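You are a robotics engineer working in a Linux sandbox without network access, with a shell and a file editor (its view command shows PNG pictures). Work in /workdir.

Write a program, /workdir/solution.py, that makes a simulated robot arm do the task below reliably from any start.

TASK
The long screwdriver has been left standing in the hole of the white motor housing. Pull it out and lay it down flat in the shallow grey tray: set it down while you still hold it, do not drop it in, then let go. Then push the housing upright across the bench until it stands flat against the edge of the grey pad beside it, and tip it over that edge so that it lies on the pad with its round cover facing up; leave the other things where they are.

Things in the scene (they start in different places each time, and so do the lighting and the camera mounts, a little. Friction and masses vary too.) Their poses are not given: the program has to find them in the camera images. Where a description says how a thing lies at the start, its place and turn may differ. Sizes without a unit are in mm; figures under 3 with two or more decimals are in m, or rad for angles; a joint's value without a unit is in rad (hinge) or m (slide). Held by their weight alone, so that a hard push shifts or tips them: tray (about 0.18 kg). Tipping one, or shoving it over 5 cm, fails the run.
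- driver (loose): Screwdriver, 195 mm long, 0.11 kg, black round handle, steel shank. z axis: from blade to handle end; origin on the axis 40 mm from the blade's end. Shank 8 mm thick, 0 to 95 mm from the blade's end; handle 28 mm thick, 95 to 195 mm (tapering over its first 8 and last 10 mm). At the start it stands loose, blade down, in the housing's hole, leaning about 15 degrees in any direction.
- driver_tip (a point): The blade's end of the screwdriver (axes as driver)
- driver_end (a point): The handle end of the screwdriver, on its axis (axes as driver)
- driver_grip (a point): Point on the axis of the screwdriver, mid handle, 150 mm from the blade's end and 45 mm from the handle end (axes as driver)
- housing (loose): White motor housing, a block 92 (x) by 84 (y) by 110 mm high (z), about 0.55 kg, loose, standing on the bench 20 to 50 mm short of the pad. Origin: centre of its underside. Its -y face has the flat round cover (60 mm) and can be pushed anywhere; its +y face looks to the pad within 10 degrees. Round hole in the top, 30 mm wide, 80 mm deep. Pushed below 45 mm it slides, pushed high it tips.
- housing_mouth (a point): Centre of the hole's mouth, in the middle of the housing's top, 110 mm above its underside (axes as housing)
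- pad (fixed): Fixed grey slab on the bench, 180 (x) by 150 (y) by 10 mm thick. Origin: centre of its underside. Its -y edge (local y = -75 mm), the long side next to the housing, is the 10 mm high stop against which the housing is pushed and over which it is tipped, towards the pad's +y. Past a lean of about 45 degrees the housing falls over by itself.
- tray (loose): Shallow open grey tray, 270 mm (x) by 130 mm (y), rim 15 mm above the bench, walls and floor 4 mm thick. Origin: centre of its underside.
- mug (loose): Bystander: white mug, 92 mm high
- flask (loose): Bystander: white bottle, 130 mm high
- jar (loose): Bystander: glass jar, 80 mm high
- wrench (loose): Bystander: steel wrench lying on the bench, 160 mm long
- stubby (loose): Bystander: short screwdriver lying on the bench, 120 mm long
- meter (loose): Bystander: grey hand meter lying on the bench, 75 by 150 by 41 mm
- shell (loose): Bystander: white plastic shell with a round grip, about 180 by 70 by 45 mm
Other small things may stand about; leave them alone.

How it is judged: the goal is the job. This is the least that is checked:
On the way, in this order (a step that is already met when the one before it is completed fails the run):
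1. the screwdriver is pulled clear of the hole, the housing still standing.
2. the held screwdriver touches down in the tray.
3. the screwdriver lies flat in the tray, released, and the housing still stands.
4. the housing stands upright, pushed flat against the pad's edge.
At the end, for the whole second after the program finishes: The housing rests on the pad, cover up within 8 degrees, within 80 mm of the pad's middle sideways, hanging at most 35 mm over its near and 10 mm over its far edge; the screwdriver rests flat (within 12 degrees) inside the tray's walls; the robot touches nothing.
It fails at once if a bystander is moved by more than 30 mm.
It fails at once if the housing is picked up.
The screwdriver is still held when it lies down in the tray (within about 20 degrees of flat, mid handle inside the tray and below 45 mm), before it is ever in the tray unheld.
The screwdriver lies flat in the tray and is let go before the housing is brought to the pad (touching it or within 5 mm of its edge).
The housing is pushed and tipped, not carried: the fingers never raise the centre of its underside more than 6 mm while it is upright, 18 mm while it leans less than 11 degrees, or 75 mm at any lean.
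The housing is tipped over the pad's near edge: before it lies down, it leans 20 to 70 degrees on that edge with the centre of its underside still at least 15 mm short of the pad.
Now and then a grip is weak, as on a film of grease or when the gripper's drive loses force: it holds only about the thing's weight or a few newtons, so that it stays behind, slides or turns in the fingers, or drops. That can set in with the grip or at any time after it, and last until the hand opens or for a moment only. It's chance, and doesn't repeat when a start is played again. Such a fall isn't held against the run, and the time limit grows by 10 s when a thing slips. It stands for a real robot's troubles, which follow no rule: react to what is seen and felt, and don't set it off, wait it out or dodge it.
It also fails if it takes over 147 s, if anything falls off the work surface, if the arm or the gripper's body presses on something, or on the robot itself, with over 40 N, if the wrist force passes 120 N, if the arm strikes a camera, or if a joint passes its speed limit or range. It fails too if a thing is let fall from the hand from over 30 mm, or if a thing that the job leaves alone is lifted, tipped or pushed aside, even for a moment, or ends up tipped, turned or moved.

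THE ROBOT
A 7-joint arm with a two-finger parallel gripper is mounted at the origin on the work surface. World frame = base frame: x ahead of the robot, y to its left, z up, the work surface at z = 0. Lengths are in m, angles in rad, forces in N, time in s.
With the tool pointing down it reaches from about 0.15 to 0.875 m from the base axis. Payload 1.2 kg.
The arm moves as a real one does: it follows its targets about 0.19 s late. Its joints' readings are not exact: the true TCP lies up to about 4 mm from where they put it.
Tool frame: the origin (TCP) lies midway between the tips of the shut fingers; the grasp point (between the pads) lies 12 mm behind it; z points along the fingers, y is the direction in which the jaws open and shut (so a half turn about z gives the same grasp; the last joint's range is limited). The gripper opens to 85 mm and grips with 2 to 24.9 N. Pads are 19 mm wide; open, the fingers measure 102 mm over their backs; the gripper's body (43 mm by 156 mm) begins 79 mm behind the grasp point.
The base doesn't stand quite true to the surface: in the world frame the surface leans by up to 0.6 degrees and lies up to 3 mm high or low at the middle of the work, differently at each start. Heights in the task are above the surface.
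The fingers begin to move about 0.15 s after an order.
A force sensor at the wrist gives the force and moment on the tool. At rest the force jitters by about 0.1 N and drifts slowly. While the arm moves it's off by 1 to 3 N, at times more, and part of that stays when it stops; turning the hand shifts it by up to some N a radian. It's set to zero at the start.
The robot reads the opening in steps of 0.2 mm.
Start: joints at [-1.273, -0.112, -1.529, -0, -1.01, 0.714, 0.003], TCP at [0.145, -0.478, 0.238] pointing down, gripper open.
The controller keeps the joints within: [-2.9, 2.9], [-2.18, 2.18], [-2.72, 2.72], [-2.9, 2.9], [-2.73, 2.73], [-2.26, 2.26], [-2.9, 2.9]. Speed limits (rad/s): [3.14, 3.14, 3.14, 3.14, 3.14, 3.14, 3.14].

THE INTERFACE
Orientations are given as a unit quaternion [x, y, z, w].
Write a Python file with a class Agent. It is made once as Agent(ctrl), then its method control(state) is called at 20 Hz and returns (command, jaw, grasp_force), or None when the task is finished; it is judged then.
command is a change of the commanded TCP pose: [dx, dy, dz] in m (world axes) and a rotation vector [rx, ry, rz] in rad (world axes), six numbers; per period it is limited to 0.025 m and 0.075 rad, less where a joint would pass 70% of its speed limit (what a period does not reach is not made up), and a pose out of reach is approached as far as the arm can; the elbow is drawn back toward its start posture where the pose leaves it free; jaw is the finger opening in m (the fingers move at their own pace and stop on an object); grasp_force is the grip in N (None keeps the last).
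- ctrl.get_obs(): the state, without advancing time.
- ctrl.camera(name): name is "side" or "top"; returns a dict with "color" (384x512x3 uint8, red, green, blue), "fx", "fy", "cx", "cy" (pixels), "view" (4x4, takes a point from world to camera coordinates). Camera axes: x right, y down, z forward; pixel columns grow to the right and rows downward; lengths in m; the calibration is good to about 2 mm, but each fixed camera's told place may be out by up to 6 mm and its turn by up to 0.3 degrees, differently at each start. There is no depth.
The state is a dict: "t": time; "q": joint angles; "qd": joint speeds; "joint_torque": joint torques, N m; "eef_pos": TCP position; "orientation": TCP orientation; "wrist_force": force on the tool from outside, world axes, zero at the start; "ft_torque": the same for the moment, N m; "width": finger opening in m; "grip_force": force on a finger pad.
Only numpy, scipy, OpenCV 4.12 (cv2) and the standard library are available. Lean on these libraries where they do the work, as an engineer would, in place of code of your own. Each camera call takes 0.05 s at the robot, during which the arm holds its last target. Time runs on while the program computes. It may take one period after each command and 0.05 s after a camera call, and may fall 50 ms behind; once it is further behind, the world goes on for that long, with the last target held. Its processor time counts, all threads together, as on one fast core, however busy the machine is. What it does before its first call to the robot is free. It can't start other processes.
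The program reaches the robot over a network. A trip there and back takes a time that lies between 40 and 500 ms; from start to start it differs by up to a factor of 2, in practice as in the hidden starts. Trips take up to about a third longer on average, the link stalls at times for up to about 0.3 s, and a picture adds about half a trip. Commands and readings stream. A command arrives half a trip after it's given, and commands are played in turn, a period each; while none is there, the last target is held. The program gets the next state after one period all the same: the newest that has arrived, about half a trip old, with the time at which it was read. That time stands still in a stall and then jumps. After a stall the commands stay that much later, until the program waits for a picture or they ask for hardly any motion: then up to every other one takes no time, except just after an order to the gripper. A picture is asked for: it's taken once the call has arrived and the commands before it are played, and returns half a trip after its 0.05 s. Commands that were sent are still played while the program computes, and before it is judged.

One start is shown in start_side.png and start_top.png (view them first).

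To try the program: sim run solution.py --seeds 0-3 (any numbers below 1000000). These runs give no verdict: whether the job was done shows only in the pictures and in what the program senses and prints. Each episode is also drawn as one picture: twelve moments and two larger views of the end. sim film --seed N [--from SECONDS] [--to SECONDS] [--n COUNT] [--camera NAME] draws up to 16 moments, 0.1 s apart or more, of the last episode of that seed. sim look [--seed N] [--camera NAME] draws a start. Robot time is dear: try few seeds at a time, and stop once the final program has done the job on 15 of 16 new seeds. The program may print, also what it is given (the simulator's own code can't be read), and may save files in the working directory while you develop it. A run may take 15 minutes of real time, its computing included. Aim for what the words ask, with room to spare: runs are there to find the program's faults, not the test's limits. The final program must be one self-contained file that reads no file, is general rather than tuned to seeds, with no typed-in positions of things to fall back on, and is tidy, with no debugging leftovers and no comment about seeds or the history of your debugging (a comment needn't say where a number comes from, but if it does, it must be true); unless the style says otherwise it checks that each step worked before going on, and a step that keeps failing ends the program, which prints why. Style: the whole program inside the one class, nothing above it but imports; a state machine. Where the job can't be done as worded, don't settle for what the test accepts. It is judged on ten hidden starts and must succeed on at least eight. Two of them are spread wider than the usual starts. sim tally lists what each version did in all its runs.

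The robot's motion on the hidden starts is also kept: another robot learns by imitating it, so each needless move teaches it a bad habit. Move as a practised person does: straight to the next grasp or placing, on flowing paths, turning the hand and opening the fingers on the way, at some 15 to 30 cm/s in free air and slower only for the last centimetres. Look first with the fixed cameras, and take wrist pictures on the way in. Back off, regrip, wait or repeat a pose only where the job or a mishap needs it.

View /workdir/start_side.png

View /workdir/start_top.png

```bash
cd /workdir; ls -la; sim --help; sim run --help; sim look --help; sim film --help; nproc; python3 -c "import scipy, cv2, numpy; print(scipy.__version__, numpy.__version__)"; python3 -c "import matplotlib"
```

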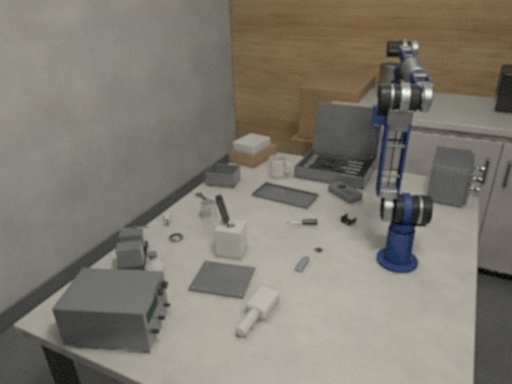

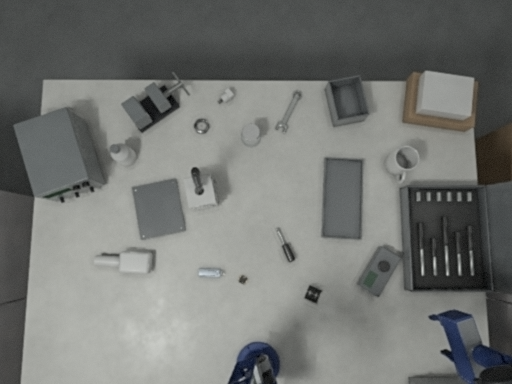

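```text
total 488
drwxr-xr-x  3 agent agent   4096 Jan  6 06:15 .
drwxr-xr-x 23 root  root    4096 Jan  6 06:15 ..
drwxr-xr-x  2 agent agent   4096 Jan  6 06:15 pics
-rw-r--r--  1 agent agent 246157 Jan  1  1970 start_side.png
-rw-r--r--  1 agent agent 233862 Jan  1  1970 start_top.png
usage: sim [-h] {run,look,film,tally} ...

positional arguments:
  {run,look,film,tally}

options:
  -h, --help            show this help message and exit
usage: sim run [-h] [--seeds SEEDS] [--film] program

positional arguments:
  program

options:
  -h, --help     show this help message and exit
  --seeds SEEDS
  --film
usage: sim look [-h] [--seed SEED] [--camera CAMERA]

options:
  -h, --help       show this help message and exit
  --seed SEED
  --camera CAMERA
usage: sim film [-h] [--seed SEED] [--from START] [--to STOP] [--n N]
                [--camera CAMERA]

options:
  -h, --help       show this help message and exit
  --seed SEED
  --from START
  --to STOP
  --n N
  --camera CAMERA
4
1.16.1 2.3.5
Traceback (most recent call last):
  File "<string>", line 1, in <module>
    import matplotlib
ModuleNotFoundError: No module named 'matplotlib'
```

```bash
cd /workdir; ls pics; for s in 0 1 2; do sim look --seed $s; done; sim look --seed 0 --camera top; sim tally; ls pics
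```

```text
picture: /workdir/pics/look_1.png
picture: /workdir/pics/look_2.png
picture: /workdir/pics/look_3.png
picture: /workdir/pics/look_4.png
no runs yet
look_1.png
look_2.png
look_3.png
look_4.png
```

View /workdir/pics/look_1.png

View /workdir/pics/look_2.png

View /workdir/pics/look_4.png

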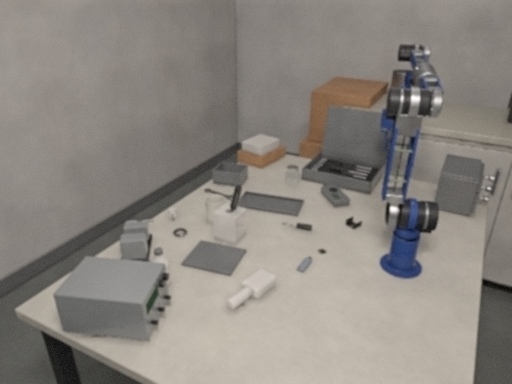

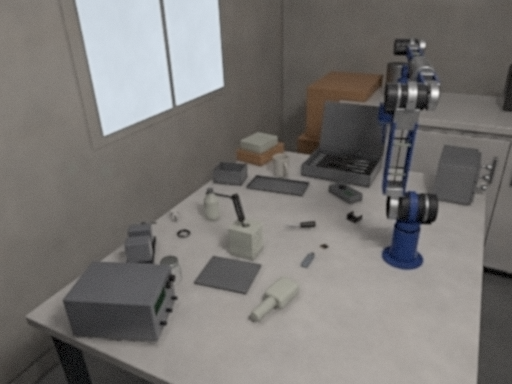

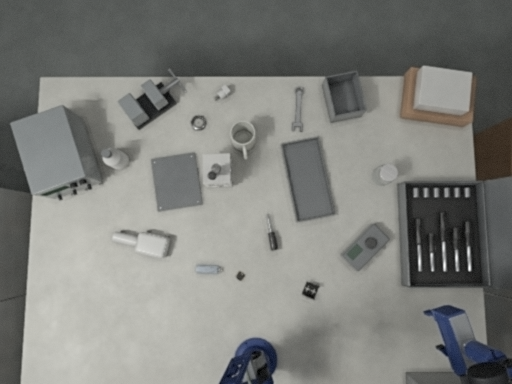

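```bash
cd /workdir; mkdir -p data; cat > grab.py <<'E'
import numpy as np, pickle, time, os
class Agent:
    def __init__(s, ctrl):
        s.c=ctrl
    def control(s, st):
        d={'st':st}
        for n in ('top','side'):
            d[n]=[s.c.camera(n) for _ in range(2)]
            print(n, s.c.get_obs()['t'])
        try: s.c.camera('wrist')
        except Exception as e: print('ERR',e)
        k=len(os.listdir('data'))
        pickle.dump(d,open('data/g%03d_%d.pkl'%(k,os.getpid()),'wb'))
        print(k,st)
        for n in ('top','side'):
            print({a:b for a,b in d[n][0].items() if a!='color'})
        return None
E
time sim run grab.py --seeds 0-1; ls data
```

```text
seed 0: ran (4.15 s)
  peaks (forces smoothed over 0.04 s; joint_speed as a share of its limit): {'wrist_N': 0.23, 'joint_speed': 0.01}
  printed:
    top 1.1167
    side 2.4417
    ERR cameras: side, top
    0 {'t': 0.0, 'q': array([-1.26996394, -0.10784372, -1.53379276,  0.00285872, -1.01556285,
            0.71111068,  0.00344148]), 'qd': array([-0.0020762 , -0.00016194, -0.00446823,  0.0011621 , -0.00763296,
           -0.00242399,  0.00071244]), 'joint_torque': array([ -0.04411574, -12.86382671,  15.27382773,  -0.27140878,
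             1.26802399,   0.03559574,   0.01908825]), 'eef_pos': array([ 0.14698276, -0.47494998,  0.23381932]), 'orientation': array([ 0.59436565,  0.80417477,  0.00440282, -0.00360928]), 'wrist_force': array([0., 0., 0.]), 'ft_torque': array([-0.00364884, -0.00236021, -0.00548844]), 'grip_force': 0.0, 'width': 0.084597}
    {'fx': 381.3677553444018, 'fy': 381.3677553444018, 'cx': 259.452440949693, 'cy': 192.4809660707873, 'view': array([[-0.00733861, -0.99996672, -0.00356339, -0.01020579],
           [-0.99368274,  0.00769147, -0.11196183,  0.54123941],
           [ 0.11198551,  0.00271924, -0.99370612,  1.22947698],
           [ 0.        ,  0.        ,  0.        ,  1.        ]])}
    {'fx': 416.8960807191076, 'fy': 416.8960807191076, 'cx': 264.1569274628572, 'cy': 191.26102563198458, 'view': array([[-0.88755118, -0.46048915,  0.01423524,  0.46088813],
           [-0.22169691,  0.39980692, -0.88938457,  0.2485298 ],
           [ 0.40386059, -0.79253024, -0.45693812,  1.41929384],
           [ 0.        ,  0.        ,  0.        ,  1.        ]])}
seed 1: ran (4.48 s)
  peaks (forces smoothed over 0.04 s; joint_speed as a share of its limit): {'wrist_N': 0.03, 'joint_speed': 0.0}
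  printed:
    top 1.2583
    side 2.7333
    ERR cameras: side, top
    1 {'t': 0.0, 'q': array([-1.27270791e+00, -1.07906392e-01, -1.52946291e+00,  4.97371805e-05,
           -1.01571665e+00,  7.11214386e-01,  3.27751669e-03]), 'qd': array([-0.00173975,  0.00017907,  0.00276614,  0.00200735,  0.00564083,
            0.00064373,  0.00146054]), 'joint_torque': array([  0.86715299, -12.82557349,  18.07604678,  -0.45899198,
             1.28097428,   0.04314784,   0.0187478 ]), 'eef_pos': array([ 0.14497333, -0.47699218,  0.23617189]), 'orientation': array([ 0.59557763,  0.80329036,  0.00206395, -0.00276145]), 'wrist_force': array([0., 0., 0.]), 'ft_torque': array([ 0.00541605, -0.01239167,  0.0036662 ]), 'grip_force': 0.0, 'width': 0.084597}
    {'fx': 381.3677553444018, 'fy': 381.3677553444018, 'cx': 259.452440949693, 'cy': 192.4809660707873, 'view': array([[-2.00761424e-02, -9.99795453e-01, -2.44959984e-03,
             1.17923993e-02],
           [-9.93368958e-01,  2.02243924e-02, -1.13177236e-01,
             5.37814340e-01],
           [ 1.13203628e-01,  1.61194123e-04, -9.93571795e-01,
             1.24882729e+00],
           [ 0.00000000e+00,  0.00000000e+00,  0.00000000e+00,
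             1.00000000e+00]])}
    {'fx': 416.8960807191076, 'fy': 416.8960807191076, 'cx': 264.1569274628572, 'cy': 191.26102563198458, 'view': array([[-0.89745926, -0.44093353, -0.01202064,  0.47295373],
           [-0.19330673,  0.41765232, -0.88780575,  0.22933796],
           [ 0.39648377, -0.79444582, -0.46006136,  1.44067114],
           [ 0.        ,  0.        ,  0.        ,  1.        ]])}
2 run
g000_1105.pkl
g001_1106.pkl

real	0m7.926s
user	0m0.040s
sys	0m0.004s
```

```bash
cd /workdir; cat > grab.py <<'E'
import numpy as np, pickle, time, os
class Agent:
    def __init__(s, ctrl):
        s.c=ctrl
    def control(s, st):
        d={'st':st}
        for n in ('top','side'):
            d[n]=[s.c.camera(n)]
        k=len(os.listdir('data'))
        pickle.dump(d,open('data/g%03d_%d.pkl'%(k,os.getpid()),'wb'))
        print(k,os.getpid(),s.c.get_obs()['t'])
        return None
E
time sim run grab.py --seeds 2-23 | grep -v peaks | grep -v printed | paste - - ; ls data
```

```text
seed 2: ran (2.46 s)	    2 1483 0.975
seed 3: ran (2.42 s)	    3 1487 0.95
seed 4: ran (2.83 s)	    4 1484 1.2917
seed 5: ran (2.89 s)	    5 1486 1.3333
seed 6: ran (2.73 s)	    6 1843 1.2083
seed 7: ran (2.55 s)	    7 1846 1.05
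seed 8: ran (2.95 s)	    8 1849 1.3917
seed 9: ran (2.92 s)	    9 1852 1.3583
seed 10: ran (2.93 s)	    10 2160 1.3833
seed 11: ran (2.94 s)	    11 2206 1.3917
seed 12: ran (2.92 s)	    12 2209 1.3583
seed 13: ran (2.83 s)	    13 2212 1.3
seed 14: ran (2.58 s)	    14 2520 1.0833
seed 15: ran (2.98 s)	    15 2566 1.4083
seed 16: ran (2.93 s)	    16 2569 1.375
seed 17: ran (2.62 s)	    17 2573 1.125
seed 18: ran (2.62 s)	    18 2880 1.1083
seed 19: ran (2.95 s)	    20 2926 1.4
seed 20: ran (2.54 s)	    19 2929 1.0583
seed 21: ran (2.92 s)	    21 2932 1.35
seed 22: ran (2.54 s)	    22 3240 1.0583
seed 23: ran (2.93 s)	    23 3286 1.375
22 run	
g000_1105.pkl
g001_1106.pkl
g002_1483.pkl
g003_1487.pkl
g004_1484.pkl
g005_1486.pkl
g006_1843.pkl
g007_1846.pkl
g008_1849.pkl
g009_1852.pkl
g010_2160.pkl
g011_2206.pkl
g012_2209.pkl
g013_2212.pkl
g014_2520.pkl
g015_2566.pkl
g016_2569.pkl
g017_2573.pkl
g018_2880.pkl
g019_2929.pkl
g020_2926.pkl
g021_2932.pkl
g022_3240.pkl
g023_3286.pkl

real	0m45.395s
user	0m0.053s
sys	0m0.002s
```

```bash
cd /workdir; cat > util.py <<'E'
import pickle,glob,numpy as np,cv2
def load(): return [pickle.load(open(f,'rb')) for f in sorted(glob.glob('data/g*.pkl'))]
def mont(ims,n):
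    while len(ims)%n: ims.append(ims[0]*0)
    return np.vstack([np.hstack(ims[i:i+n]) for i in range(0,len(ims),n)])
def save(n,im): cv2.imwrite('pics/'+n+'.png',im[...,::-1] if im.ndim==3 else im)
E
python3 -c "
from util import *
D=load()
save('m1',mont([cv2.resize(d['top'][0]['color'][70:290,90:430],None,fx=1.45,fy=1.45,interpolation=cv2.INTER_CUBIC) for d in D],4))
save('m2',mont([cv2.resize(d['side'][0]['color'][150:310,130:370],None,fx=2,fy=2,interpolation=cv2.INTER_CUBIC) for d in D],4))
"
```

View /workdir/pics/m1.png

View /workdir/pics/m2.png

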